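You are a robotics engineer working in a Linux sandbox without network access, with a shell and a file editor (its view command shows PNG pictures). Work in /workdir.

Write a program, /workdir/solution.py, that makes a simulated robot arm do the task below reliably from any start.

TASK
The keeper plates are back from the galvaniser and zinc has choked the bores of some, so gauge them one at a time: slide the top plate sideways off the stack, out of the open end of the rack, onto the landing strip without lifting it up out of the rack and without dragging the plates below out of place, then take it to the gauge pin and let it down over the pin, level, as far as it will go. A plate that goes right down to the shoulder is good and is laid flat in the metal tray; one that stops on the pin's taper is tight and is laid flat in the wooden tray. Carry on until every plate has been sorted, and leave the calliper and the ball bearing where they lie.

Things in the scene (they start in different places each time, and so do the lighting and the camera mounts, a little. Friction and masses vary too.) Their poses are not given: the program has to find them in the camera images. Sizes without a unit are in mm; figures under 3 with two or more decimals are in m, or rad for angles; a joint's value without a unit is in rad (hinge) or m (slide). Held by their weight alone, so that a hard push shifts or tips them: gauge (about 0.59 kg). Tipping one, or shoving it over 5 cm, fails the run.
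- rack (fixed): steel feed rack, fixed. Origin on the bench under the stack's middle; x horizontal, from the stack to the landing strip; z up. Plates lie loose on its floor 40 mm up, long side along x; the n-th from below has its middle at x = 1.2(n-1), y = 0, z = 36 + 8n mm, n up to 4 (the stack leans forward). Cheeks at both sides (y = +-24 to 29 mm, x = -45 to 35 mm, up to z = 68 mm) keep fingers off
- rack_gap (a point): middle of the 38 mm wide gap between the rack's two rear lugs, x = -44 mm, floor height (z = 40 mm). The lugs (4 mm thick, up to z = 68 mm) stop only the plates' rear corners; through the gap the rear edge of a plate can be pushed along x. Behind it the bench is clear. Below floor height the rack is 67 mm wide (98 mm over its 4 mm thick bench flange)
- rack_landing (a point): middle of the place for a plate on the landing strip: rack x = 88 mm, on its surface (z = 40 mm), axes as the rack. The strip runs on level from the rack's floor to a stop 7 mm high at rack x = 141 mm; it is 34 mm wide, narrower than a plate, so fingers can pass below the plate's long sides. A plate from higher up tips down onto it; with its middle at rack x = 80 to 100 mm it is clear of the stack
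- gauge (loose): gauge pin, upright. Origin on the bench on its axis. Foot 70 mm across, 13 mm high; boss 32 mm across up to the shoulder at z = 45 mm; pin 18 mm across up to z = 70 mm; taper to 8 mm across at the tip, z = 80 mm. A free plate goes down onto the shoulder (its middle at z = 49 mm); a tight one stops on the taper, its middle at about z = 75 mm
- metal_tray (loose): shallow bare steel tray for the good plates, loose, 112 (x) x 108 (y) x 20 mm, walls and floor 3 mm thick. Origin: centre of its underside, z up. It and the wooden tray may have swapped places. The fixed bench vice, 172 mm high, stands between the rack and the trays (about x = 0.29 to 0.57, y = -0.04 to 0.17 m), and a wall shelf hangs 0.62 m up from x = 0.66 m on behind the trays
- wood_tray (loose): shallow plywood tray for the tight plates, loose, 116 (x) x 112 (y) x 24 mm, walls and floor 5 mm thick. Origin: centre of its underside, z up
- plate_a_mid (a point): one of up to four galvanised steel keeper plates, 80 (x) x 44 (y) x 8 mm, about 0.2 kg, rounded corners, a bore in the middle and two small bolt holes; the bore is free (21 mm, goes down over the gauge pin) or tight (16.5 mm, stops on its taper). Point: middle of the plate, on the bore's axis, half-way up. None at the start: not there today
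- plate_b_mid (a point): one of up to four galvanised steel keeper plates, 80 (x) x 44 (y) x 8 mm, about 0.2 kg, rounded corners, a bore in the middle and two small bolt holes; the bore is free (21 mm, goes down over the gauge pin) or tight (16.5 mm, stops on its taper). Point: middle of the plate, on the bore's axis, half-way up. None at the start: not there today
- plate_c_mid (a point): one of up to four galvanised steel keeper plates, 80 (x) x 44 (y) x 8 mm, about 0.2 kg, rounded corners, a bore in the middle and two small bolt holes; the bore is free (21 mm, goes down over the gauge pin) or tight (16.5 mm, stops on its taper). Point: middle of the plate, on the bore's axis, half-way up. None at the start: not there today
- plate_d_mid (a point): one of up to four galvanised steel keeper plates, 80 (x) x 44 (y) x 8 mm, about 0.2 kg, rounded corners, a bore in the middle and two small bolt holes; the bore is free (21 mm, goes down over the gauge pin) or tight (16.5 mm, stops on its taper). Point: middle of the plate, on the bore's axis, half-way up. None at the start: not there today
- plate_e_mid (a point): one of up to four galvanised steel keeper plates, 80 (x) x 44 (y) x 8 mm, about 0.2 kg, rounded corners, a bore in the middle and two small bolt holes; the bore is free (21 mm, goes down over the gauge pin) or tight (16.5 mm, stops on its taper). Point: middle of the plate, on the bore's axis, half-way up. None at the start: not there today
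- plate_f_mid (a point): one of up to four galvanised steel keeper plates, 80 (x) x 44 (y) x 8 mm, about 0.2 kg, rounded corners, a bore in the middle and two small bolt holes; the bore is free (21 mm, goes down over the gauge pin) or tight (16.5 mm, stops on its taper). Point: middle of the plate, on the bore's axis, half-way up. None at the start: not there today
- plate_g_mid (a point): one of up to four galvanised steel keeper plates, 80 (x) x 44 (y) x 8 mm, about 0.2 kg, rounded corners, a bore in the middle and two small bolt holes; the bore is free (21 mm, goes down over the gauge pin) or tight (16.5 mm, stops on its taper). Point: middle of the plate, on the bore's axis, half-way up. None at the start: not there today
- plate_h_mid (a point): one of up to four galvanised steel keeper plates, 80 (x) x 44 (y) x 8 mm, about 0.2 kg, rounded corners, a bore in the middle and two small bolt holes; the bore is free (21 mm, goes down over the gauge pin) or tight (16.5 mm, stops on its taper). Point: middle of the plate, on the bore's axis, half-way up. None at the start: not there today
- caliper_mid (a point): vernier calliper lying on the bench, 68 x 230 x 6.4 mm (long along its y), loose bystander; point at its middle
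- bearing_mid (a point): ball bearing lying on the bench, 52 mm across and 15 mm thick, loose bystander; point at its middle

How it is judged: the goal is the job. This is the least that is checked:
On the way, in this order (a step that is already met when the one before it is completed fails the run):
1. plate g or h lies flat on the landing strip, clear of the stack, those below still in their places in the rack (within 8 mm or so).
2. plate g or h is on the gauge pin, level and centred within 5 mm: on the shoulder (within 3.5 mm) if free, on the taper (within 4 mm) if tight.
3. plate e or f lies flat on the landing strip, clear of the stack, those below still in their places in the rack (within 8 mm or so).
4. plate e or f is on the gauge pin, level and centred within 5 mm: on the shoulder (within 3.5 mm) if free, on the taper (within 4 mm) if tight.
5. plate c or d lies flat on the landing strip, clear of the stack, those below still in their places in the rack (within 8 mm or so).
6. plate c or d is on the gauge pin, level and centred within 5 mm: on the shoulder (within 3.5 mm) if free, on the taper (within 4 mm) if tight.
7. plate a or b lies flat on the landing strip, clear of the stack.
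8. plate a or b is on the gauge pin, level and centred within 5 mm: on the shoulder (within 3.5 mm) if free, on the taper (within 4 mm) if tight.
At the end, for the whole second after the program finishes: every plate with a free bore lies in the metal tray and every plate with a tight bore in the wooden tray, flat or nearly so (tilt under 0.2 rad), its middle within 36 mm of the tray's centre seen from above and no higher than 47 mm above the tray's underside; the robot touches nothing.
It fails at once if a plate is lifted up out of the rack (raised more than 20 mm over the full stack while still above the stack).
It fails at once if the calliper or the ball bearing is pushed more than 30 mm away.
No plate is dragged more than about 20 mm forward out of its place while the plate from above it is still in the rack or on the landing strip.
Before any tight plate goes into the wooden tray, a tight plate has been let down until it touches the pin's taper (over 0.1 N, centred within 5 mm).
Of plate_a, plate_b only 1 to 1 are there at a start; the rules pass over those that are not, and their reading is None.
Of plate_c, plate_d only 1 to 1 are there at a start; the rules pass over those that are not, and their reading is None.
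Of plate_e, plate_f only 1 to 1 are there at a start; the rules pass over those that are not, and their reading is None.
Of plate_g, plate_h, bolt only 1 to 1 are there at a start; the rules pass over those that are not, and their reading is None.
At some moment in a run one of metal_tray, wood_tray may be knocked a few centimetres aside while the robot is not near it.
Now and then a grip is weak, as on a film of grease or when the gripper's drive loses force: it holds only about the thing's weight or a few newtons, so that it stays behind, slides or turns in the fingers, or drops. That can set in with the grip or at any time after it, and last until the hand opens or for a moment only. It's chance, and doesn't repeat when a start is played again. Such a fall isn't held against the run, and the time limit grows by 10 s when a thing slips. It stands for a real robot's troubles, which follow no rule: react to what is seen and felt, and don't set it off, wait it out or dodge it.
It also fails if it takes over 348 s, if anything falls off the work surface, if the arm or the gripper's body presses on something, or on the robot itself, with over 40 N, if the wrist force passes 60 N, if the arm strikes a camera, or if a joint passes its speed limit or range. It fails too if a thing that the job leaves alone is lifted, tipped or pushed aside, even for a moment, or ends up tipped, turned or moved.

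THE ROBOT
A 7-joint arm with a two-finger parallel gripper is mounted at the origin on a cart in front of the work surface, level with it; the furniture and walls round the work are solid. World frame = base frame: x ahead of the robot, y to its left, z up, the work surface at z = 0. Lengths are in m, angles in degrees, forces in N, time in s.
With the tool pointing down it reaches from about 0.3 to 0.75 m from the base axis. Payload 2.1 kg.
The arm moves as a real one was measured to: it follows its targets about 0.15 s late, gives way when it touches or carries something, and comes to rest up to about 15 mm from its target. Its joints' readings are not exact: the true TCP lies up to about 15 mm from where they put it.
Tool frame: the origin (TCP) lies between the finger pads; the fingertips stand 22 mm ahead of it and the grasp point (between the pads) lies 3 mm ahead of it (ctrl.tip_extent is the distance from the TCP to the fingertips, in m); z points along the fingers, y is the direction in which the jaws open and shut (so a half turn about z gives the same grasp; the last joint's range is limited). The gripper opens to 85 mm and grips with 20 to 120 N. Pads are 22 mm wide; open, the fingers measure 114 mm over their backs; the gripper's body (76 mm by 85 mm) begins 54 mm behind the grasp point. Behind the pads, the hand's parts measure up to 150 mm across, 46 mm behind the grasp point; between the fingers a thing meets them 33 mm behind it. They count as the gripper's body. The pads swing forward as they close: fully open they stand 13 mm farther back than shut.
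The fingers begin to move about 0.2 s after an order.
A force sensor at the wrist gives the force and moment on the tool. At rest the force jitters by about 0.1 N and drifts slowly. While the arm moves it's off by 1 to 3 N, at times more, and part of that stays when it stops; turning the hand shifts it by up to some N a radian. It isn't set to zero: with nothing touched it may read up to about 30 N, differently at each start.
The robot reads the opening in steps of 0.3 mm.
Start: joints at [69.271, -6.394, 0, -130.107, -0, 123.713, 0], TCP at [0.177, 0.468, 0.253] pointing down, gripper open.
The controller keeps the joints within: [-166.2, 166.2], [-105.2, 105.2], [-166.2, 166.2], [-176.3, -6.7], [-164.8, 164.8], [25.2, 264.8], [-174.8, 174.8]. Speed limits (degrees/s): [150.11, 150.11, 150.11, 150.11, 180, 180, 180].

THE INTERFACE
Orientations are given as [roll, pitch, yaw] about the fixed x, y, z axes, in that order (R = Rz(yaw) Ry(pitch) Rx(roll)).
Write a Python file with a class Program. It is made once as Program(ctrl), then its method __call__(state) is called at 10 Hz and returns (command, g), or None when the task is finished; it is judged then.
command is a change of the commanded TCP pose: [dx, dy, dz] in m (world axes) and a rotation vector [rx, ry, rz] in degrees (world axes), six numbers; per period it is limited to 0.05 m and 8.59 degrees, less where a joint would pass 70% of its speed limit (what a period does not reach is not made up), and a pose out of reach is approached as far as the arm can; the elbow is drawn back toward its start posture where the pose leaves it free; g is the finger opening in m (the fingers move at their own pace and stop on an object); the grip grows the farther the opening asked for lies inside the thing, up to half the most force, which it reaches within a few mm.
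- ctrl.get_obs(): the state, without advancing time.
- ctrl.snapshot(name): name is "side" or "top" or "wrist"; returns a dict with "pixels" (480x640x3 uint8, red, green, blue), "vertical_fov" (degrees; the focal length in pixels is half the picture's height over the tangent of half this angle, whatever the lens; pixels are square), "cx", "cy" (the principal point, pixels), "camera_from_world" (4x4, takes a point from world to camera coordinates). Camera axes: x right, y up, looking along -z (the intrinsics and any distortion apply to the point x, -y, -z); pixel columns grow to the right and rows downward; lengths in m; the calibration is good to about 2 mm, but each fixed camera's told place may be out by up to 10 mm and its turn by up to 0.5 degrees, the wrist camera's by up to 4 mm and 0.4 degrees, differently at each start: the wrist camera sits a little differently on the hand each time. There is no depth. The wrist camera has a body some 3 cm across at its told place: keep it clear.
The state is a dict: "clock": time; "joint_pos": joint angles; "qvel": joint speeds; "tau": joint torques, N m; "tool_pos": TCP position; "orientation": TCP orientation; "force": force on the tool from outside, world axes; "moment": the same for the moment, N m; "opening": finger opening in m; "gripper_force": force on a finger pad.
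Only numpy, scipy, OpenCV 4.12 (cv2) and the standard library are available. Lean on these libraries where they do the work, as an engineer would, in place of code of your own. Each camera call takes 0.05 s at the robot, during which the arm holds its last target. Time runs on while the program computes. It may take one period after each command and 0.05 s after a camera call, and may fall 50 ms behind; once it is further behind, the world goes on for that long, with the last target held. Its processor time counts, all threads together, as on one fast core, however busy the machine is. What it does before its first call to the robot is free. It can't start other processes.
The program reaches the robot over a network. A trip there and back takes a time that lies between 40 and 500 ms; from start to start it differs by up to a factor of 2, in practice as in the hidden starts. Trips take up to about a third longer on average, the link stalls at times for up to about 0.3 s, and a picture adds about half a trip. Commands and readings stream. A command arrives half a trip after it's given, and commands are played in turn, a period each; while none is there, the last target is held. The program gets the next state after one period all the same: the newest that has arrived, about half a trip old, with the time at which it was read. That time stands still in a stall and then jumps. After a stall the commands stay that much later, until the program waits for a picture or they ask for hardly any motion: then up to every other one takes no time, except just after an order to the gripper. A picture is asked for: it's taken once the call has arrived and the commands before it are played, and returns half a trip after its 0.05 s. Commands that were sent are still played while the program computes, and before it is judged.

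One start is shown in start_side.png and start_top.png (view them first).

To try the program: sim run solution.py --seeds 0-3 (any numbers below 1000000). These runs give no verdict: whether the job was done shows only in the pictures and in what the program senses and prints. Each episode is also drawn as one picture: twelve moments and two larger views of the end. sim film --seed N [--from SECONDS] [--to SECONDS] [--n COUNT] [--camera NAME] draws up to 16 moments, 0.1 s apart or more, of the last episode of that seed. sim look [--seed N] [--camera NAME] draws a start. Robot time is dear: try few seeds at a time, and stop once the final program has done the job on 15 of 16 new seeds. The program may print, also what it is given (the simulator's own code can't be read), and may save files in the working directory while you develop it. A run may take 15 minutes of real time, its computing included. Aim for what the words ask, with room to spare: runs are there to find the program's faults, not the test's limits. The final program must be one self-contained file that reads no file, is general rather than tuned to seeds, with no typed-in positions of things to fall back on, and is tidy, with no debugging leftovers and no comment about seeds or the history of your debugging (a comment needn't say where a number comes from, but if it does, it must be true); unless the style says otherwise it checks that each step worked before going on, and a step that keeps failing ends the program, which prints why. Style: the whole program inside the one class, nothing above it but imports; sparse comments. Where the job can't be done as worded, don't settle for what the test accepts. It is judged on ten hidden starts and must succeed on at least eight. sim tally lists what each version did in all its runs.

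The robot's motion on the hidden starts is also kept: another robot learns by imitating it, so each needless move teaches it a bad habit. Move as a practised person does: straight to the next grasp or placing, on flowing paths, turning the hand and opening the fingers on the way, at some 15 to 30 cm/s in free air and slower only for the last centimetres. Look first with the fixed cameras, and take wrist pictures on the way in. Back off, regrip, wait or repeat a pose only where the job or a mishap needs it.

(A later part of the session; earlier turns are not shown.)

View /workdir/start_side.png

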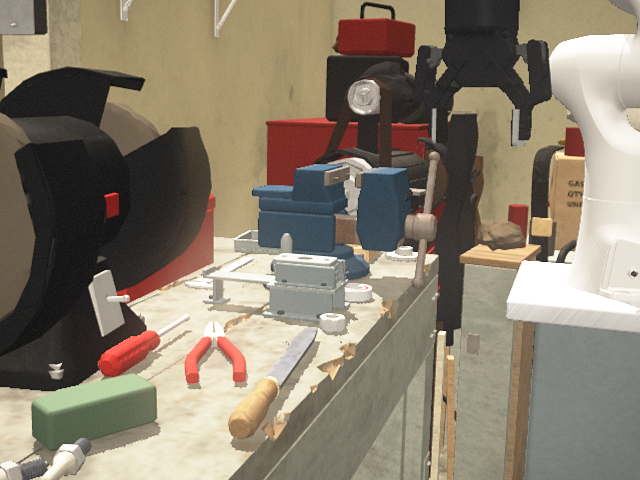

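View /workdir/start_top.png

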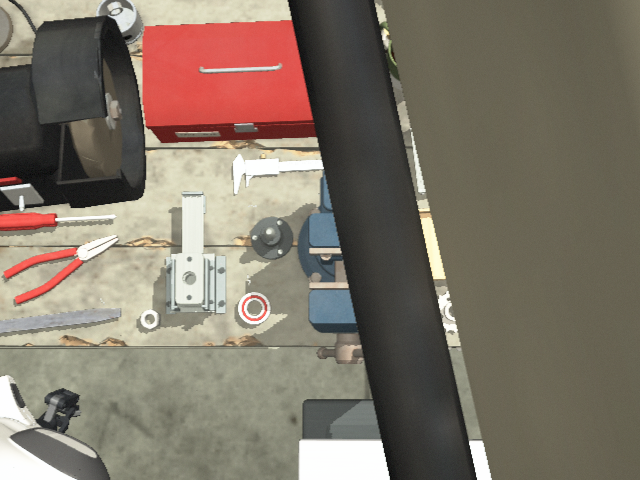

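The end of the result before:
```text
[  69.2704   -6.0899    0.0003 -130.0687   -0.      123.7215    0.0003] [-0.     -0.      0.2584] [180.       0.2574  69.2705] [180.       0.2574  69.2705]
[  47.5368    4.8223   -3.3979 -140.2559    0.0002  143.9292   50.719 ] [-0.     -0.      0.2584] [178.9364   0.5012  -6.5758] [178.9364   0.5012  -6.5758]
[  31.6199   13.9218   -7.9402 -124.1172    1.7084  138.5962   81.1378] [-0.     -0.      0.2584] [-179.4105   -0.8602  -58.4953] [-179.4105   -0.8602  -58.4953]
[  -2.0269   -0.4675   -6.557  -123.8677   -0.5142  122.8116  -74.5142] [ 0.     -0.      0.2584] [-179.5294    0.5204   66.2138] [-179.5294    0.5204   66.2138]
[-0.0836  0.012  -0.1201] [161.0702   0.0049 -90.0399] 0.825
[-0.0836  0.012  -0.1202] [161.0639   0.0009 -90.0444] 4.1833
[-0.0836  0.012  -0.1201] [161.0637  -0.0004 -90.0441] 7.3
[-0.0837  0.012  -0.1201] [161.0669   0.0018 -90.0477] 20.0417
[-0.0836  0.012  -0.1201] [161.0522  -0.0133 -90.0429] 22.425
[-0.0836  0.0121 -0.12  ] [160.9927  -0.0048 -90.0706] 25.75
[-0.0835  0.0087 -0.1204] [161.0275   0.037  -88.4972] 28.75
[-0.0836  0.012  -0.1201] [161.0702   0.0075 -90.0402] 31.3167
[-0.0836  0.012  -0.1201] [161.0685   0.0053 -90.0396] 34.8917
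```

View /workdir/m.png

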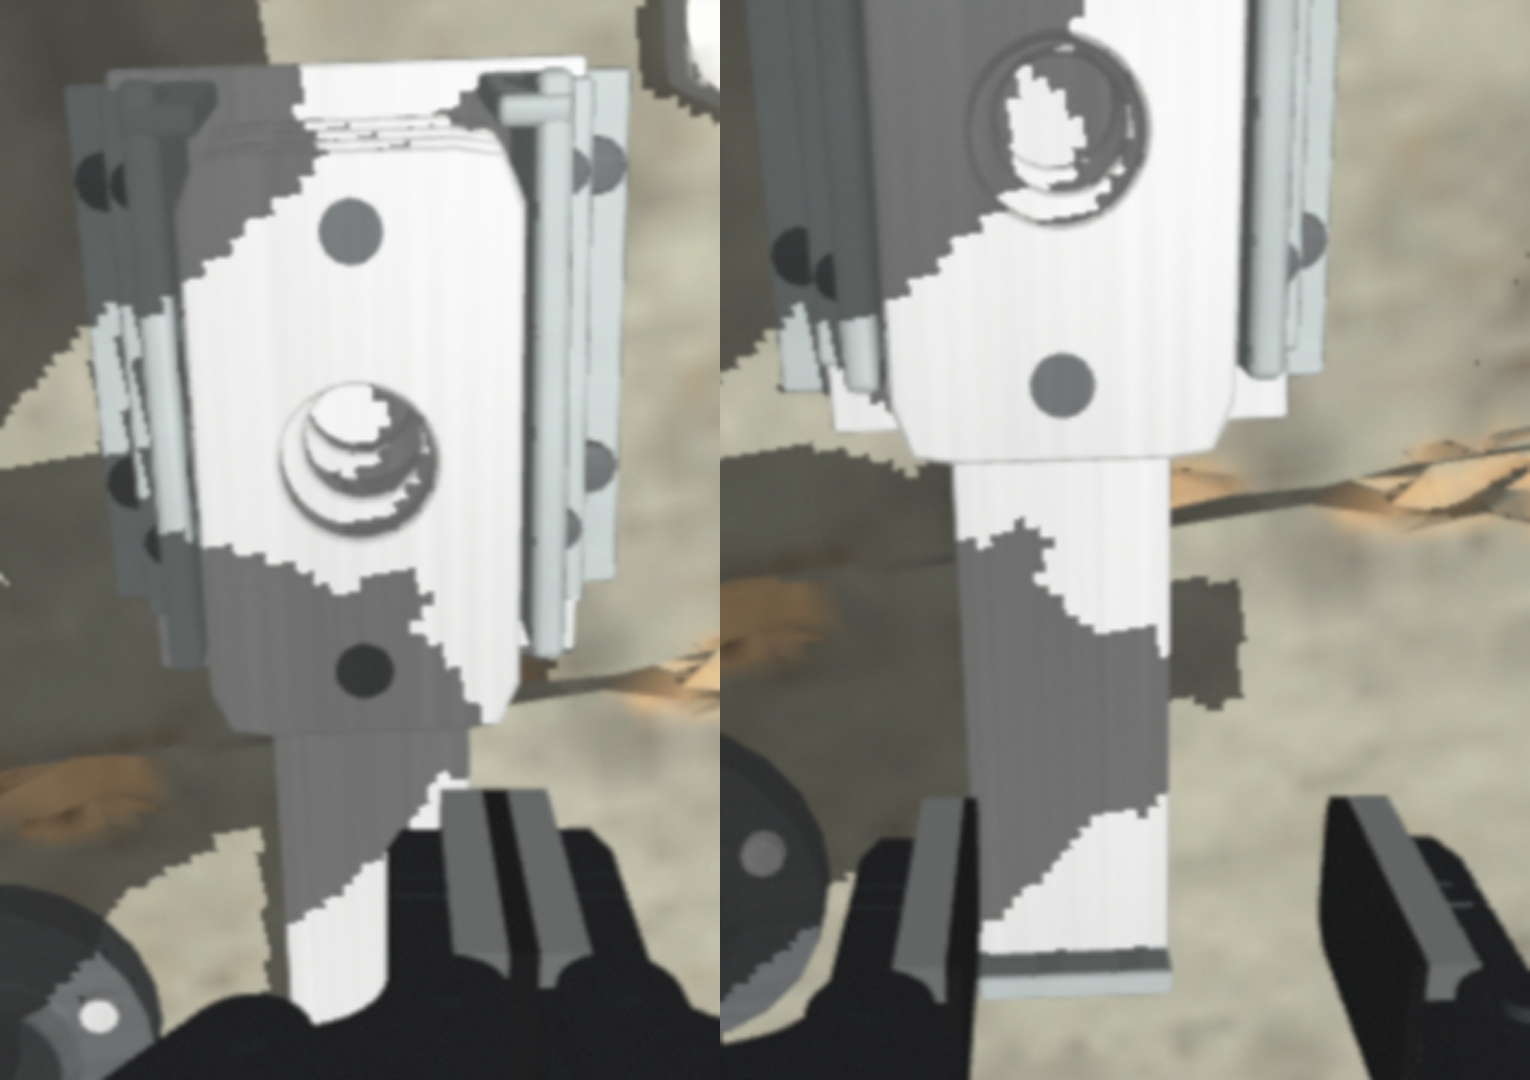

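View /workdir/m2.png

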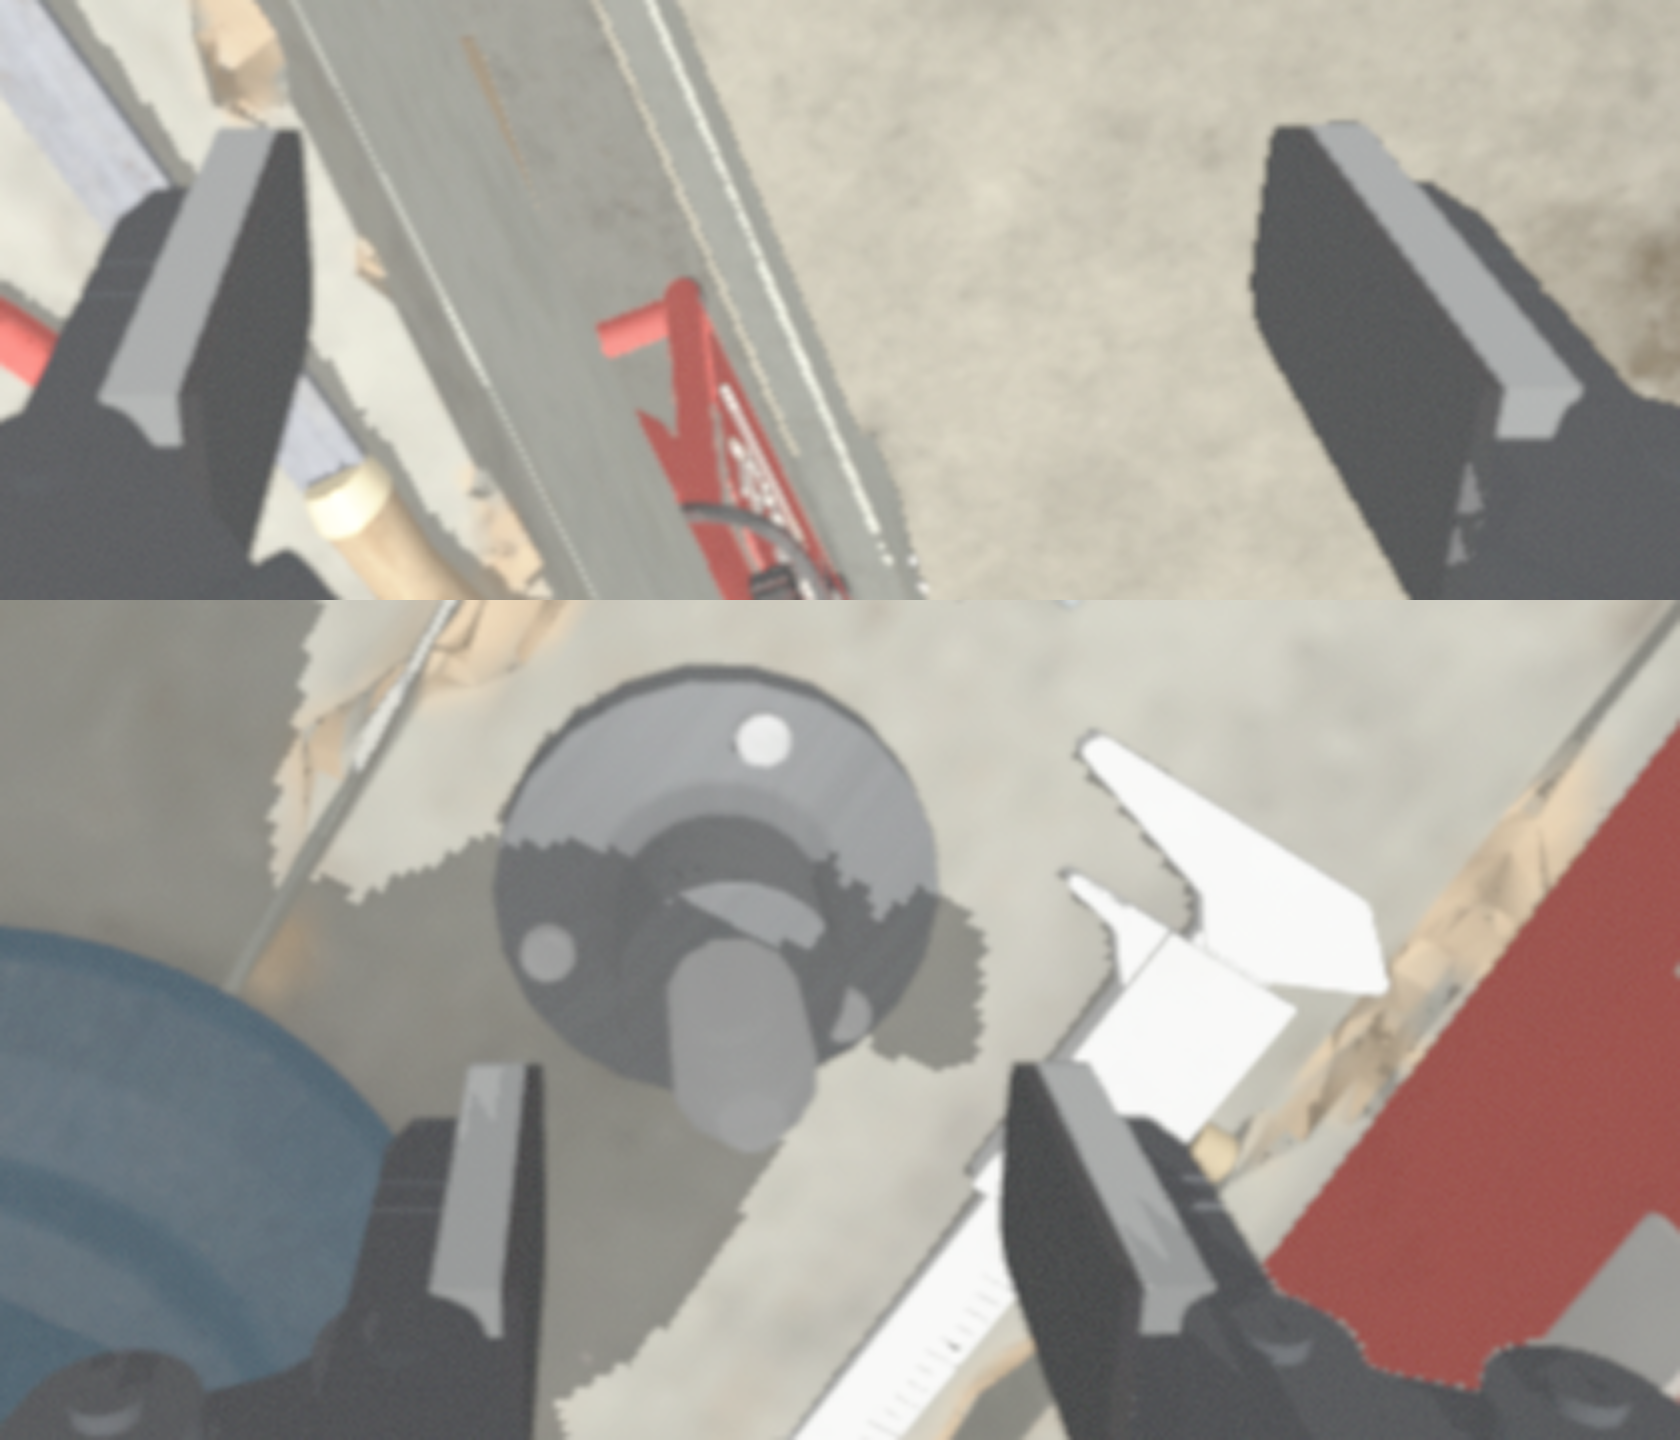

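```bash
cd /workdir; sed -i 's/L=0.2628/L=0.2584/' kin.py; python3 -c "
from kin import *
import pickle,cv2
np.set_printoptions(precision=2,suppress=True,linewidth=200)
L,P=pickle.load(open('log/p1.pkl','rb'))
last=None
for i in (0,24,29,46,54,64,72,80,88,96,104,120,128,136,144,152,170,175,190,195,216,221,244,261,265,284,289):
    st=L[i][0];q=np.radians(st['joint_pos']);p,R,J=fk(q)
    k=max(i-4,0)
    Rd=Rot.from_euler('xyz',[180,0,L[k][2]],True).as_matrix()
    e=np.r_[L[k][1]-p,Rot.from_matrix(Rd@R.T).as_rotvec()]
    dq=np.degrees(np.linalg.pinv(J)@e)
    print(i,'dq',dq,'moved',st['joint_pos']-(last if last is not None else st['joint_pos']),'tau',st['tau']);last=st['joint_pos']
"
```

```text
0 dq [-0.01 -0.23 -0.01 -0.02 -0.    0.05  0.07] moved [0. 0. 0. 0. 0. 0. 0.] tau [ -0.05 -28.07  -0.09  23.53   0.66   2.56  -0.04]
24 dq [0.03 0.26 0.01 0.42 0.39 0.61 1.33] moved [-18.11   7.47  -9.05  -6.36   0.    13.3   48.54] tau [ -0.94 -29.72   0.42  22.22   1.06   3.12   0.4 ]
29 dq [0.03 0.26 0.01 0.41 0.34 0.61 1.2 ] moved [-1.24 -0.    1.25  0.   -0.    0.    0.17] tau [ -0.97 -29.87   0.37  22.25   0.91   3.15   0.49]
46 dq [ 0.05 -0.48  0.01 -0.64  0.51  1.3   1.07] moved [-2.    3.45  4.01 -3.83  0.    6.9   2.01] tau [ -0.98 -30.79   0.41  19.08   1.07   3.17   0.47]
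54 dq [ 0.05 -0.48 -0.01 -0.65  0.42  1.3   1.13] moved [-0.75  0.    0.75  0.    0.    0.    0.01] tau [ -0.96 -30.82   0.41  18.97   0.97   3.14   0.53]
64 dq [ 0.04 -0.28 -0.01 -0.37  0.35  1.14  1.  ] moved [-0.76 -0.    0.6  -0.    0.    0.09  0.01] tau [ -0.97 -30.61   0.41  19.38   0.9    3.11   0.42]
72 dq [ 0.03 -0.08 -0.01 -0.09  0.31  0.97  0.86] moved [-0.5   0.    0.34 -0.   -0.    0.09 -0.  ] tau [ -0.96 -30.62   0.4   19.97   0.83   3.19   0.38]
80 dq [ 0.02  0.12 -0.01  0.19  0.29  0.81  0.72] moved [-0.41 -0.    0.25 -0.    0.    0.09  0.  ] tau [ -1.03 -30.51   0.46  20.24   0.71   3.11   0.39]
88 dq [ 0.04 -0.08 -0.02 -0.09  0.24  0.88  0.92] moved [-0.16  0.    0.3  -0.   -0.    0.   -0.  ] tau [ -0.98 -30.43   0.6   19.76   0.78   3.05   0.4 ]
96 dq [ 0.06 -0.28 -0.02 -0.37  0.2   0.96  1.11] moved [-0.08 -0.    0.24  0.   -0.    0.    0.  ] tau [ -0.96 -30.58   0.57  19.24   0.73   2.99   0.39]
104 dq [ 0.07 -0.48 -0.03 -0.64  0.17  1.04  1.23] moved [-0.04  0.    0.2  -0.    0.   -0.    0.07] tau [ -0.98 -30.58   0.42  18.66   0.7    2.85   0.52]
120 dq [ 0.07 -1.01 -0.04 -0.56  0.14  0.44  1.25] moved [-0.08 -0.    0.07 -0.    0.   -0.   -0.  ] tau [ -1.01 -32.27   0.52  19.91   0.78   2.92   0.47]
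128 dq [ 0.07 -1.05 -0.04 -0.52  0.12  0.14  1.26] moved [-0.03 -0.21  0.04  0.    0.   -0.   -0.  ] tau [ -1.03 -32.21   0.45  19.93   0.79   2.73   0.49]
136 dq [ 0.07 -0.86 -0.04 -0.25  0.11  0.06  1.28] moved [-0.01 -0.    0.19  0.   -0.   -0.    0.17] tau [ -0.96 -32.24   0.45  20.49   0.71   2.81   0.47]
144 dq [ 0.08 -0.66 -0.03 -0.07  0.1  -0.01  1.3 ] moved [-0.    0.    0.15  0.09  0.   -0.    0.16] tau [ -0.75 -31.99   0.44  20.59   0.72   2.82   0.56]
152 dq [ 0.1  -0.46 -0.02  0.09  0.08 -0.08  1.33] moved [ 0.   -0.    0.14  0.12 -0.    0.    0.15] tau [ -0.74 -31.63   0.4   20.6    0.65   2.66   0.44]
170 dq [-0.43  0.17  0.28  1.17  0.88 -2.33 -1.44] moved [-6.15  8.79 -1.99 12.4  -0.   -1.83 -6.15] tau [ -0.85 -36.37  -0.32  21.65   1.03   1.38  -0.51]
175 dq [-0.43  0.17  0.29  1.17  0.87 -2.31 -1.44] moved [-0.01  0.    0.    0.    0.   -0.02  0.  ] tau [ -0.99 -36.41   0.11  21.58   0.92   1.52  -0.49]
190 dq [-0.52  0.18  0.46  1.2   0.99 -2.34 -1.47] moved [-3.49  4.3   0.07  5.45 -0.   -1.14 -3.35] tau [ -0.67 -39.     0.36  21.87   1.09   1.47  -0.51]
195 dq [-0.53  0.18  0.43  1.19  0.97 -2.32 -1.46] moved [-0.02 -0.    0.06  0.01 -0.   -0.03  0.  ] tau [ -1.02 -38.99   0.36  21.81   0.95   1.51  -0.37]
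216 dq [-0.04 -1.48  0.02 -0.77  0.98 -1.43  1.02] moved [-3.22 -3.77 -6.11 -1.93  1.71 -2.59 39.13] tau [ -0.81 -39.42  -0.68  20.64   1.45   1.51   0.47]
221 dq [ 0.03 -1.49  0.01 -0.77  0.71 -1.42  0.95] moved [-0.91 -0.02  0.86 -0.   -0.    0.    0.26] tau [ -0.89 -39.59  -0.12  20.58   1.11   1.47   0.43]
244 dq [ 0.31 -1.04  0.46 -0.55 -0.71 -0.89  1.05] moved [-15.81 -18.16  -2.17  -1.57  -2.02 -16.68 -74.1 ] tau [ -0.02 -30.64   0.86  23.07  -0.03   1.68  -0.45]
261 dq [-0.04  0.26 -0.05  0.51  0.45  0.34 -1.06] moved [-11.73   3.78  -2.46   1.82  -0.2    0.9  -14.55] tau [ -0.8  -30.8    0.68  24.77   0.91   3.07  -0.45]
265 dq [-0.03  0.26 -0.04  0.51  0.46  0.34 -1.06] moved [-1.44  0.    1.42  0.    0.    0.    0.  ] tau [ -0.73 -30.92   0.65  24.68   0.93   3.13  -0.52]
284 dq [-0.01  0.25 -0.05  0.5   0.46  0.36 -4.83] moved [ -5.12   0.     5.1    0.     0.    -0.   -76.22] tau [ -0.81 -31.14   0.69  24.72   1.01   3.05  -0.51]
289 dq [-0.01  0.25 -0.05  0.5   0.46  0.35 -4.54] moved [-0.84 -0.    0.84 -0.    0.   -0.   -0.3 ] tau [ -0.72 -31.26   0.68  24.76   0.97   3.13  -0.49]
```

```bash
cd /workdir; python3 - <<'E'
s=open('p1.py').read()
s=s[:s.index('    def go(')].replace("'/workdir/log/p1.pkl'","'/workdir/log/p2_%d.pkl'%(int(s.pics[0][1]['camera_from_world'][0,3]*1e5))").replace("s.yaw,s.g","s.R.as_matrix(),s.g")
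s+='''
    def go(s,p,e,T):
        p0=s.p.copy(); R0=s.R; n=int(T*10); w=(Rot.from_euler('xyz',[180+e[0],e[1],e[2]],True)*R0.inv()).as_rotvec()
        for i in range(1,n+1):
            u=i/n; u=u*u*(3-2*u)
            q=p0+(np.array(p)-p0)*u; R=Rot.from_rotvec(w*u)*R0
            d=np.r_[q-s.p,(R*s.R.inv()).as_rotvec(degrees=True)]; s.p=q; s.R=R
            yield d,s.g
    def wait(s,T):
        for i in range(int(T*10)): yield np.zeros(6),s.g
    def run(s):
        s.p=fk(np.radians([69.271,-6.394,0,-130.107,0,123.713,0]))[0]; s.R=Rot.from_euler('xyz',[180,0,69.271],True)
        for n in ['top','side','wrist']: s.snap(n)
        r=np.random.RandomState(int(abs(s.st['force'][0])*1000))
        yield from s.go([0.40,0.335,0.17],[0,0,0],2); yield from s.wait(.8); s.snap('wrist')
        for k in range(14):
            s.g=[0.085,0.044,0.0,0.06][k%4]
            p=np.array([0.45,0.32,0.17])+r.uniform(-1,1,3)*[.06,.035,.035]
            yield from s.go(p,r.uniform(-1,1,3)*[5,5,20]*(k%2),1.5); yield from s.wait(.9); s.snap('wrist')
'''
s=s.replace('class Program',open('kin.py').read()+'class Program')
open('p2.py','w').write(s)
E
sim run p2.py --seeds 5-6; ls log
```

```text
seed 5: ran (42.52 s)
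  peaks (forces smoothed over 0.04 s; joint_speed as a share of its limit): {'wrist_N': 0.92, 'joint_speed': 0.16}
seed 6: ran (42.02 s)
  peaks (forces smoothed over 0.04 s; joint_speed as a share of its limit): {'wrist_N': 1.77, 'joint_speed': 0.16}
seed 5 drawn, picture: /workdir/pics/film_5_5.png
seed 6 drawn, picture: /workdir/pics/film_5_6.png
2 run
p1.pkl
p2_10711.pkl
p2_13732.pkl
```

```bash
cd /workdir; cat > idn.py <<'E'
from kin import *
import pickle,glob
np.set_printoptions(precision=2,suppress=True,linewidth=200)
def greg(q):
    T=np.eye(4); ax=[];Rs=[]
    for (a,d,al),t in zip(DH,q):
        ca,sa,c,s=np.cos(np.radians(al)),np.sin(np.radians(al)),np.cos(t),np.sin(t)
        T=T@np.array([[c,-s,0,a],[s*ca,c*ca,-sa,-d*sa],[s*sa,c*sa,ca,d*ca],[0,0,0,1]])
        ax.append(T[:3,2]);Rs.append(T[:3,:3])
    G=np.zeros((7,21))
    for j in range(7):
        for i in range(j,7): G[j,3*i:3*i+3]=np.cross(ax[j],Rs[i].T)[:,2]
    return G
for f in sorted(glob.glob('log/p2_*')):
    L,P=pickle.load(open(f,'rb'))
    A=[];b=[];S=[]
    for i in range(5,len(L)-1):
        if np.linalg.norm(L[i][1]-L[i-6][1])>1e-6: continue
        st=L[i][0];q=np.radians(st['joint_pos']);p,R,J=fk(q)
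        e=np.r_[L[i][1]-p,Rot.from_matrix(L[i][2]@R.T).as_rotvec()]
        dq=np.linalg.pinv(J)@e
        n=np.linalg.svd(J)[2][-1]; n*=np.sign(n[2])
        S.append((q,J,e,dq,n,st['tau'],np.radians(st['qvel'])))
    from scipy.optimize import least_squares
    Gs=[greg(s[0]) for s in S]
    def res(x,full=False):
        r=[]
        for (q,J,e,dq,n,tau,qd),G in zip(S,Gs):
            y=tau-G@x[:21]-x[21:28]*dq-J.T@(np.repeat(x[28:30],3)*e)
            k=x[21:28]*n; y=y-k*(k@y)/(k@k); r.append(y)
        return np.array(r) if full else np.r_[np.ravel(r),1e-3*x[:21]]
    o=least_squares(res,np.r_[np.zeros(21),40,30,50,25,35,25,10,750,15],loss='soft_l1',f_scale=.1)
    print(f,len(S),o.x[21:],res(o.x,True).std(0))
    # friction
    q=np.radians([l[0]['joint_pos'] for l in L]);qd=np.array([l[0]['qvel'] for l in L]);tau=np.array([l[0]['tau']-greg(x)@o.x[:21] for l,x in zip(L,q)])
    for j in range(7):
        ed=[-30,-10,-5,-2,-.7,-.2,.2,.7,2,5,10,30]
        print(j+1,np.array([np.median(tau[(qd[:,j]>a)&(qd[:,j]<=c),j]) if ((qd[:,j]>a)&(qd[:,j]<=c)).any() else np.nan for a,c in zip(ed,ed[1:])]))
E
python3 idn.py
```

```text
log/p2_10711.pkl 58 [ 48.23  75.24  -2.97  37.03  36.66  22.37  17.48 287.76   4.74] [0.02 0.22 0.32 0.25 0.12 0.12 0.08]
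1 [-0.37 -0.82 -0.93 -0.99 -0.92 -0.34  0.61  0.67  0.56   nan   nan]
2 [-2.42 -2.79 -2.67 -2.57 -2.7  -1.06 -0.04 -0.07 -0.29 -0.32  0.02]
3 [  nan -0.46 -0.44 -0.92 -0.75 -0.09  0.6   0.45  0.49   nan   nan]
4 [-0.59 -0.63 -0.59 -0.7  -0.61  0.47  1.26  1.24  1.19  1.14  0.9 ]
5 [  nan   nan -0.69 -0.68 -0.7   0.53  0.9   0.91  0.88   nan   nan]
6 [-1.05 -1.16 -1.13 -1.09 -1.08  0.32  0.66  0.71  0.72  0.78  0.75]
7 [-0.47 -0.48 -0.5  -0.47 -0.49 -0.06  0.47  0.51  0.52  0.49  0.52]
log/p2_13732.pkl 58 [ 80.44  72.34  10.83  33.58  33.51  26.56  15.93 279.41   2.96] [0.04 0.11 0.3  0.16 0.07 0.06 0.08]
1 [-0.55 -0.85 -0.94 -0.91 -0.92  0.15  0.69  0.75  0.66   nan   nan]
2 [  nan -2.68 -2.66 -2.57 -2.61 -0.57  0.01  0.11  0.02  0.04   nan]
3 [  nan -0.73 -0.77 -0.72 -0.75  0.25  0.44  0.46  0.56   nan   nan]
4 [-0.64 -0.72 -0.65 -0.68 -0.62  0.68  1.13  1.02  1.04  1.11  0.9 ]
5 [  nan -0.64 -0.66 -0.64 -0.66  0.36  0.97  0.96  0.95  0.9    nan]
6 [-1.2  -1.16 -1.16 -1.16 -1.14 -0.33  0.73  0.71  0.75  0.68  0.74]
7 [-0.47 -0.47 -0.5  -0.51 -0.5   0.17  0.5   0.5   0.5   0.5   0.47]
```

```bash
cd /workdir; cat > idn2.py <<'E'
exec(open('idn.py').read().split('for f in sorted')[0])
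from scipy.optimize import least_squares
D=[]
for f in sorted(glob.glob('log/p2_*')):
    L,P=pickle.load(open(f,'rb')); D.append(L)
def qdes(L,gain):
    q=np.radians([69.271,-6.394,0,-130.107,0,123.713,0]);out=[]
    for l in L:
        for it in range(2):
            p,R,J=fk(q);e=np.r_[l[1]-p,Rot.from_matrix(l[2]@R.T).as_rotvec()];Ji=np.linalg.pinv(J)
            q=q+Ji@e+(it==0)*(np.eye(7)-Ji@J)[:,2]*(-q[2])*gain
        out.append(q)
    return np.array(out)
for L in D:
  for gain in (.03,.05,.06,.08,.1):
    qd=qdes(L,gain);q=np.radians([l[0]['joint_pos'] for l in L])
    print(gain,np.degrees((qd[:-4]-q[4:]).std(0)),np.degrees((qd[:-4]-q[4:]).mean(0)))
for i in range(0,120,4): print(i,np.degrees(qdes(L[:i+1],.06)[-1][[0,2]]),L[i+4][0]['joint_pos'][[0,2]])
E
python3 idn2.py
```

```text
0.03 [1.41 0.85 1.35 1.01 0.85 1.54 1.81] [ 1.4  -0.53 -1.52 -0.21  0.64 -0.09 -0.  ]
0.05 [0.61 0.85 0.56 1.01 0.85 1.55 1.79] [ 0.28 -0.54 -0.4  -0.21  0.47 -0.09  0.12]
0.06 [0.44 0.85 0.41 1.01 0.86 1.55 1.79] [-0.01 -0.54 -0.11 -0.21  0.42 -0.09  0.15]
0.08 [0.59 0.84 0.59 1.01 0.87 1.55 1.78] [-0.37 -0.55  0.25 -0.21  0.37 -0.09  0.19]
0.1 [0.87 0.84 0.88 1.01 0.89 1.55 1.78] [-0.58 -0.55  0.47 -0.21  0.34 -0.09  0.21]
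0.03 [1.21 0.79 1.2  1.13 1.09 1.5  1.72] [ 1.51 -0.22 -1.54  0.25  0.51 -0.62  0.01]
0.05 [0.6  0.79 0.54 1.13 1.02 1.49 1.69] [ 0.38 -0.23 -0.38  0.25  0.26 -0.62  0.18]
0.06 [0.62 0.79 0.57 1.13 1.01 1.49 1.69] [ 0.09 -0.23 -0.09  0.25  0.2  -0.62  0.22]
0.08 [0.92 0.79 0.89 1.13 1.01 1.49 1.69] [-0.26 -0.23  0.26  0.25  0.13 -0.62  0.27]
0.1 [1.21 0.79 1.19 1.13 1.02 1.49 1.69] [-0.47 -0.24  0.47  0.25  0.09 -0.63  0.3 ]
0 [69.15 -0.09] [69.2  -0.01]
4 [66.58 -1.91] [66.55 -1.9 ]
8 [61.66 -5.08] [61.33 -5.25]
12 [56.21 -8.36] [55.87 -8.31]
16 [ 51.96 -10.39] [ 51.5  -10.05]
20 [ 49.93 -10.01] [ 49.99 -10.11]
24 [48.79 -8.87] [48.99 -9.07]
28 [47.77 -7.86] [47.74 -7.83]
32 [46.74 -7.05] [46.69 -7.  ]
36 [45.72 -6.38] [45.67 -6.28]
40 [44.83 -5.74] [44.75 -5.59]
44 [44.15 -5.1 ] [44.08 -4.94]
48 [43.58 -4.52] [43.5  -4.36]
52 [43.09 -4.  ] [43.03 -3.87]
56 [42.93 -3.63] [42.89 -3.58]
60 [43.03 -3.47] [42.89 -3.36]
64 [43.1  -3.41] [42.89 -3.25]
68 [42.81 -3.1 ] [42.89 -3.21]
72 [42.47 -2.77] [42.89 -3.19]
76 [42.08 -2.48] [42.78 -3.17]
80 [40.08 -2.62] [40.61 -3.17]
84 [37.21 -3.04] [37.33 -3.19]
88 [34.93 -3.28] [35.05 -3.25]
92 [34.27 -2.99] [34.68 -3.25]
96 [33.95 -2.66] [34.68 -3.24]
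100 [33.7  -2.36] [34.41 -2.93]
104 [34.29 -2.19] [34.41 -2.3 ]
108 [35.36 -2.06] [34.86 -1.65]
112 [36.12 -1.9 ] [35.66 -1.57]
116 [36.07 -1.69] [35.73 -1.53]
```

```bash
cd /workdir; cat > idn3.py <<'E'
exec(open('idn2.py').read().split('for L in D:')[0])
for L in D:
    Q=qdes(L,.06);q=np.radians([l[0]['joint_pos'] for l in L]);v=np.radians([l[0]['qvel'] for l in L]);tau=np.array([l[0]['tau'] for l in L]);t=np.array([l[0]['clock'] for l in L])
    G=np.array([greg(x) for x in q]);J=np.array([fk(x)[2] for x in q]);n=len(L);ii=np.arange(n)
    # time at which each command is given, made regular between pictures
    seg=np.r_[0,np.cumsum(np.diff(t)>.33)]
    st=np.array([max([0]+[k for k in ii[:i+1] if k==1 or (k>29 and (k-29)%24==0) or k==29]) for i in ii])
    off=np.array([np.max((t-.1*ii)[st==s][3:]) if (st==s).sum()>3 else 0 for s in st]); u=(t-off)/.1
    ok=(ii>30)&(ii-st>3)
    def res(x,mode):
        dq=np.array([np.interp(u-x[0],ii,Q[:,j]) for j in range(7)]).T-q
        y=tau-G@x[1:22]-x[22:29]*dq+x[29:36]*v
        if mode: 
            y=y-np.einsum('nij,ni->nj',J,np.repeat(x[36:38],3)*np.einsum('nij,nj->ni',J,dq)-np.repeat(x[38:40],3)*np.einsum('nij,nj->ni',J,v))
        return np.r_[y[ok].ravel(),1e-3*x[1:22]]
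    for mode in (0,1):
        o=least_squares(res,np.r_[2,np.zeros(21),40,30,50,25,35,25,10,4,6,5,5,3,2,1,400,15,37,2],loss='soft_l1',f_scale=.1,args=(mode,))
        print(o.x[0],o.x[22:],np.median(abs(o.fun[:-21].reshape(-1,7)),0))
E
python3 idn3.py
```

```text
2.730971748880445 [ 26.38  70.9   45.73  46.56  39.3   29.13  17.32 -13.81   8.15 -17.     6.64   1.03   3.33   1.72 406.31 -48.36  51.53  33.83] [0.42 0.23 0.31 0.26 0.15 0.14 0.13]
2.63361050247524 [ 37.96  67.6   14.06  39.12  35.27  23.91  15.09  -7.57   9.    -4.43   6.55   2.87   2.29   1.71 226.74   3.97   8.51   0.52] [0.33 0.16 0.22 0.17 0.1  0.07 0.09]
3.2330723880490644 [ 33.99  76.75  29.79  31.16  40.39  28.7   17.51  -5.17   7.68  -9.73   2.56   3.58   2.45   1.72 535.66  75.    49.61 -20.85] [0.35 0.14 0.27 0.21 0.07 0.11 0.06]
2.9571895575704508 [ 55.39  71.24  10.6   34.61  33.94  26.2   15.23   2.81   8.96  -0.84   6.54   3.5    2.39   1.72 249.82   4.46   6.07   0.86] [0.2  0.11 0.12 0.13 0.04 0.05 0.06]
```

```bash
cd /workdir; which gcc g++ cc; cat > idn4.py <<'E'
exec(open('idn.py').read().split('for f in sorted')[0])
import sys
dt=.025
def prep(f):
    L,P=pickle.load(open(f,'rb'))
    q=np.radians([l[0]['joint_pos'] for l in L]);t=np.array([l[0]['clock'] for l in L]);n=len(L);ii=np.arange(n)
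    cuts=sorted({p[3] for p in P if p[3]<n}); seg=np.searchsorted(cuts,ii,side='right')-1
    off=np.array([np.median((t-.1*ii)[seg==s][1:]) for s in range(seg.max()+1)])
    tc=off[seg]+.1*ii
    T=np.arange(t[1],t[-1],dt)
    qm=np.array([np.interp(T,t,q[:,j]) for j in range(7)]).T
    F=[fk(x) for x in qm]; J=np.array([x[2] for x in F])
    # command as pinv-projected joint offset from the measured pose, one per candidate command
    Ji=np.linalg.pinv(J); N=np.linalg.svd(J)[2][:,-1]; N*=np.sign(N[:,2:3])
    Q=[];qq=np.radians([69.271,-6.394,0,-130.107,0,123.713,0])
    return dict(L=L,q=q,t=t,tc=tc,seg=seg,T=T,qm=qm,J=J,N=N,Jm=np.array([fk(x)[2] for x in q]))
def qdes(d,gain):
    key=round(gain,6)
    if key in d: return d[key]
    q=np.radians([69.271,-6.394,0,-130.107,0,123.713,0]);out=[]
    for l in d['L']:
        Rd=l[2] if np.ndim(l[2]) else Rot.from_euler('xyz',[180,0,l[2]],True).as_matrix()
        for it in range(2):
            p,R,J=fk(q);e=np.r_[l[1]-p,Rot.from_matrix(Rd@R.T).as_rotvec()];Ji=np.linalg.pinv(J)
            q=q+Ji@e+(it==0)*(np.eye(7)-Ji@J)[:,2]*(-q[2])*gain
        out.append(q)
    d[key]=np.array(out); return d[key]
# params: Kq7 Dq7 f7 b7 Kx2 Dx2 m a gain
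x0=np.r_[45,70,40,36,35,25,15, 5,9,5,6.5,3.3,2.3,1.7, .8,1.3,.62,.9,.8,.92,.49, np.zeros(7), 250,4,8,.7, 3,.1,.06]
sc=np.r_[x0[:14]*.5,x0[14:21]*.04,np.full(7,.3),200,5,15,1,3,.1,.03]
def sim(d,X,dl):
    B=len(X);T=d['T']
    U=np.array([[np.interp(T,d['tc']+dl[b][d['seg']],Q[:,j]) for j in range(7)] for b in range(B) for Q in [qdes(d,X[b,34])]]).transpose(2,0,1)
    q=np.tile(d['qm'][0],(B,1));v=np.zeros((B,7));out=[];I=np.eye(7);f=X[:,14:21]
    for k in range(len(T)):
        J=d['J'][k];A=J[:3].T@J[:3];C=J[3:].T@J[3:];c=lambda i:X[:,i,None,None]
        K=X[:,:7,None]*I+c(28)*A+c(29)*C; Dm=X[:,7:14,None]*I+c(30)*A+c(31)*C; M=(abs(c(32))*A+abs(c(33))*I)/dt
        H=Dm+M+K*dt*.5; r=np.einsum('bij,bj->bi',K,U[k]-q)+X[:,21:28]+np.einsum('bij,bj->bi',M,v)
        for it in range(4):
            for j in range(7):
                y=r[:,j]-(H[:,j]*v).sum(1)+H[:,j,j]*v[:,j]
                v[:,j]=np.sign(y)*np.maximum(abs(y)-f[:,j],0)/H[:,j,j]
        q=q+v*dt;out.append(q)
    out=np.array(out); u=np.clip((d['t']-T[0])/dt-1,0,len(T)-1.001);i=u.astype(int);w=(u-i)[:,None,None]
    e=out[i]*(1-w)+out[i+1]*w-d['q'][:,None]
    ec=np.einsum('nij,nbj->bni',d['Jm'],e)*[1e3,1e3,1e3,150,150,100]
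    return np.concatenate([ec,30*e.transpose(1,0,2)[:,:,2:3]],2)
if __name__=='__main__':
  D=[prep(f) for f in sorted(glob.glob('log/p2_*'))]
  x=x0.copy();dl=[np.full(d['seg'].max()+1,.29) for d in D]
  for it in range(9):
    rows=[];rhs=[];n=len(x);m=sum(map(len,dl));o=0
    for d,l in zip(D,dl):
        X=np.vstack([x,x+np.diag(sc*.02),np.tile(x,(len(l),1))]);DL=np.vstack([np.tile(l,(n+1,1)),l+.005*np.eye(len(l))])
        E=sim(d,X,DL);r=E[0].ravel();Jc=(E[1:]-E[0]).reshape(len(X)-1,-1).T
        w=1/np.sqrt(1+(r/.7)**2);A=np.zeros((len(r),n+m));A[:,:n]=Jc[:,:n]/.02;A[:,n+o:n+o+len(l)]=Jc[:,n:]/.05;o+=len(l)
        rows.append(A*w[:,None]);rhs.append(-r*w);print(it,np.sqrt((E[0]**2).mean(0)),np.median(abs(E[0]),0))
    rows.append(2*np.eye(n+m));rhs.append(2*np.r_[(x0-x)/sc,np.zeros(m)])
    s=np.linalg.lstsq(np.vstack(rows),np.concatenate(rhs),rcond=None)[0]*.8
    x=x+s[:n]*sc;o=0
    for l in dl: l+=s[n+o:n+o+len(l)]*.1;o+=len(l)
  np.set_printoptions(precision=3);print(x[:28].reshape(4,7),x[28:],dl);np.save('log/x.npy',x)
E
time python3 idn4.py | tail -14
```

```text
4 [1.6  1.28 1.51 0.2  0.35 0.87 0.11] [0.51 0.48 1.16 0.13 0.24 0.41 0.07]
4 [0.99 1.33 1.32 0.19 0.23 0.43 0.14] [0.68 0.89 0.75 0.15 0.17 0.37 0.1 ]
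5 [1.48 1.23 1.41 0.21 0.35 0.81 0.11] [0.51 0.46 0.96 0.12 0.24 0.41 0.08]
5 [0.99 1.32 1.18 0.19 0.24 0.44 0.14] [0.65 0.86 0.57 0.15 0.17 0.37 0.1 ]
6 [1.4  1.21 1.38 0.21 0.35 0.77 0.11] [0.49 0.47 0.91 0.12 0.24 0.43 0.08]
6 [0.98 1.31 1.11 0.19 0.24 0.44 0.14] [0.65 0.84 0.48 0.14 0.17 0.37 0.1 ]
7 [1.34 1.19 1.36 0.21 0.35 0.73 0.11] [0.51 0.48 0.89 0.12 0.23 0.43 0.08]
7 [0.98 1.3  1.07 0.19 0.24 0.44 0.15] [0.62 0.84 0.45 0.14 0.17 0.38 0.09]
8 [1.29 1.18 1.36 0.21 0.35 0.7  0.11] [0.52 0.48 0.89 0.12 0.23 0.43 0.08]
8 [0.99 1.3  1.04 0.19 0.24 0.45 0.15] [0.63 0.84 0.46 0.14 0.17 0.38 0.09]
[[59.265 68.934 30.807 47.24  34.868 23.792 15.125]
 [ 4.826  9.595  4.238  8.114  3.263  2.62   1.902]
 [ 0.795  1.234  0.631  0.899  0.802  0.93   0.481]
 [ 0.112  1.28   0.075 -0.378 -0.126  0.176 -0.057]] [300.683   6.324  16.936   1.015   2.262   0.082   0.075] [array([0.379, 0.255, 0.244, 0.25 , 0.303, 0.416, 0.247, 0.316, 0.243, 0.246, 0.253, 0.288, 0.239, 0.29 , 0.264]), array([0.286, 0.285, 0.269, 0.276, 0.238, 0.301, 0.29 , 0.294, 0.309, 0.322, 0.32 , 0.282, 0.32 , 0.301, 0.267])]
which: no gcc in (/usr/local/sbin:/usr/local/bin:/usr/sbin:/usr/bin:/sbin:/bin)
which: no g++ in (/usr/local/sbin:/usr/local/bin:/usr/sbin:/usr/bin:/sbin:/bin)
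which: no cc in (/usr/local/sbin:/usr/local/bin:/usr/sbin:/usr/bin:/sbin:/bin)

real	0m13.375s
user	0m16.581s
sys	0m0.090s
```

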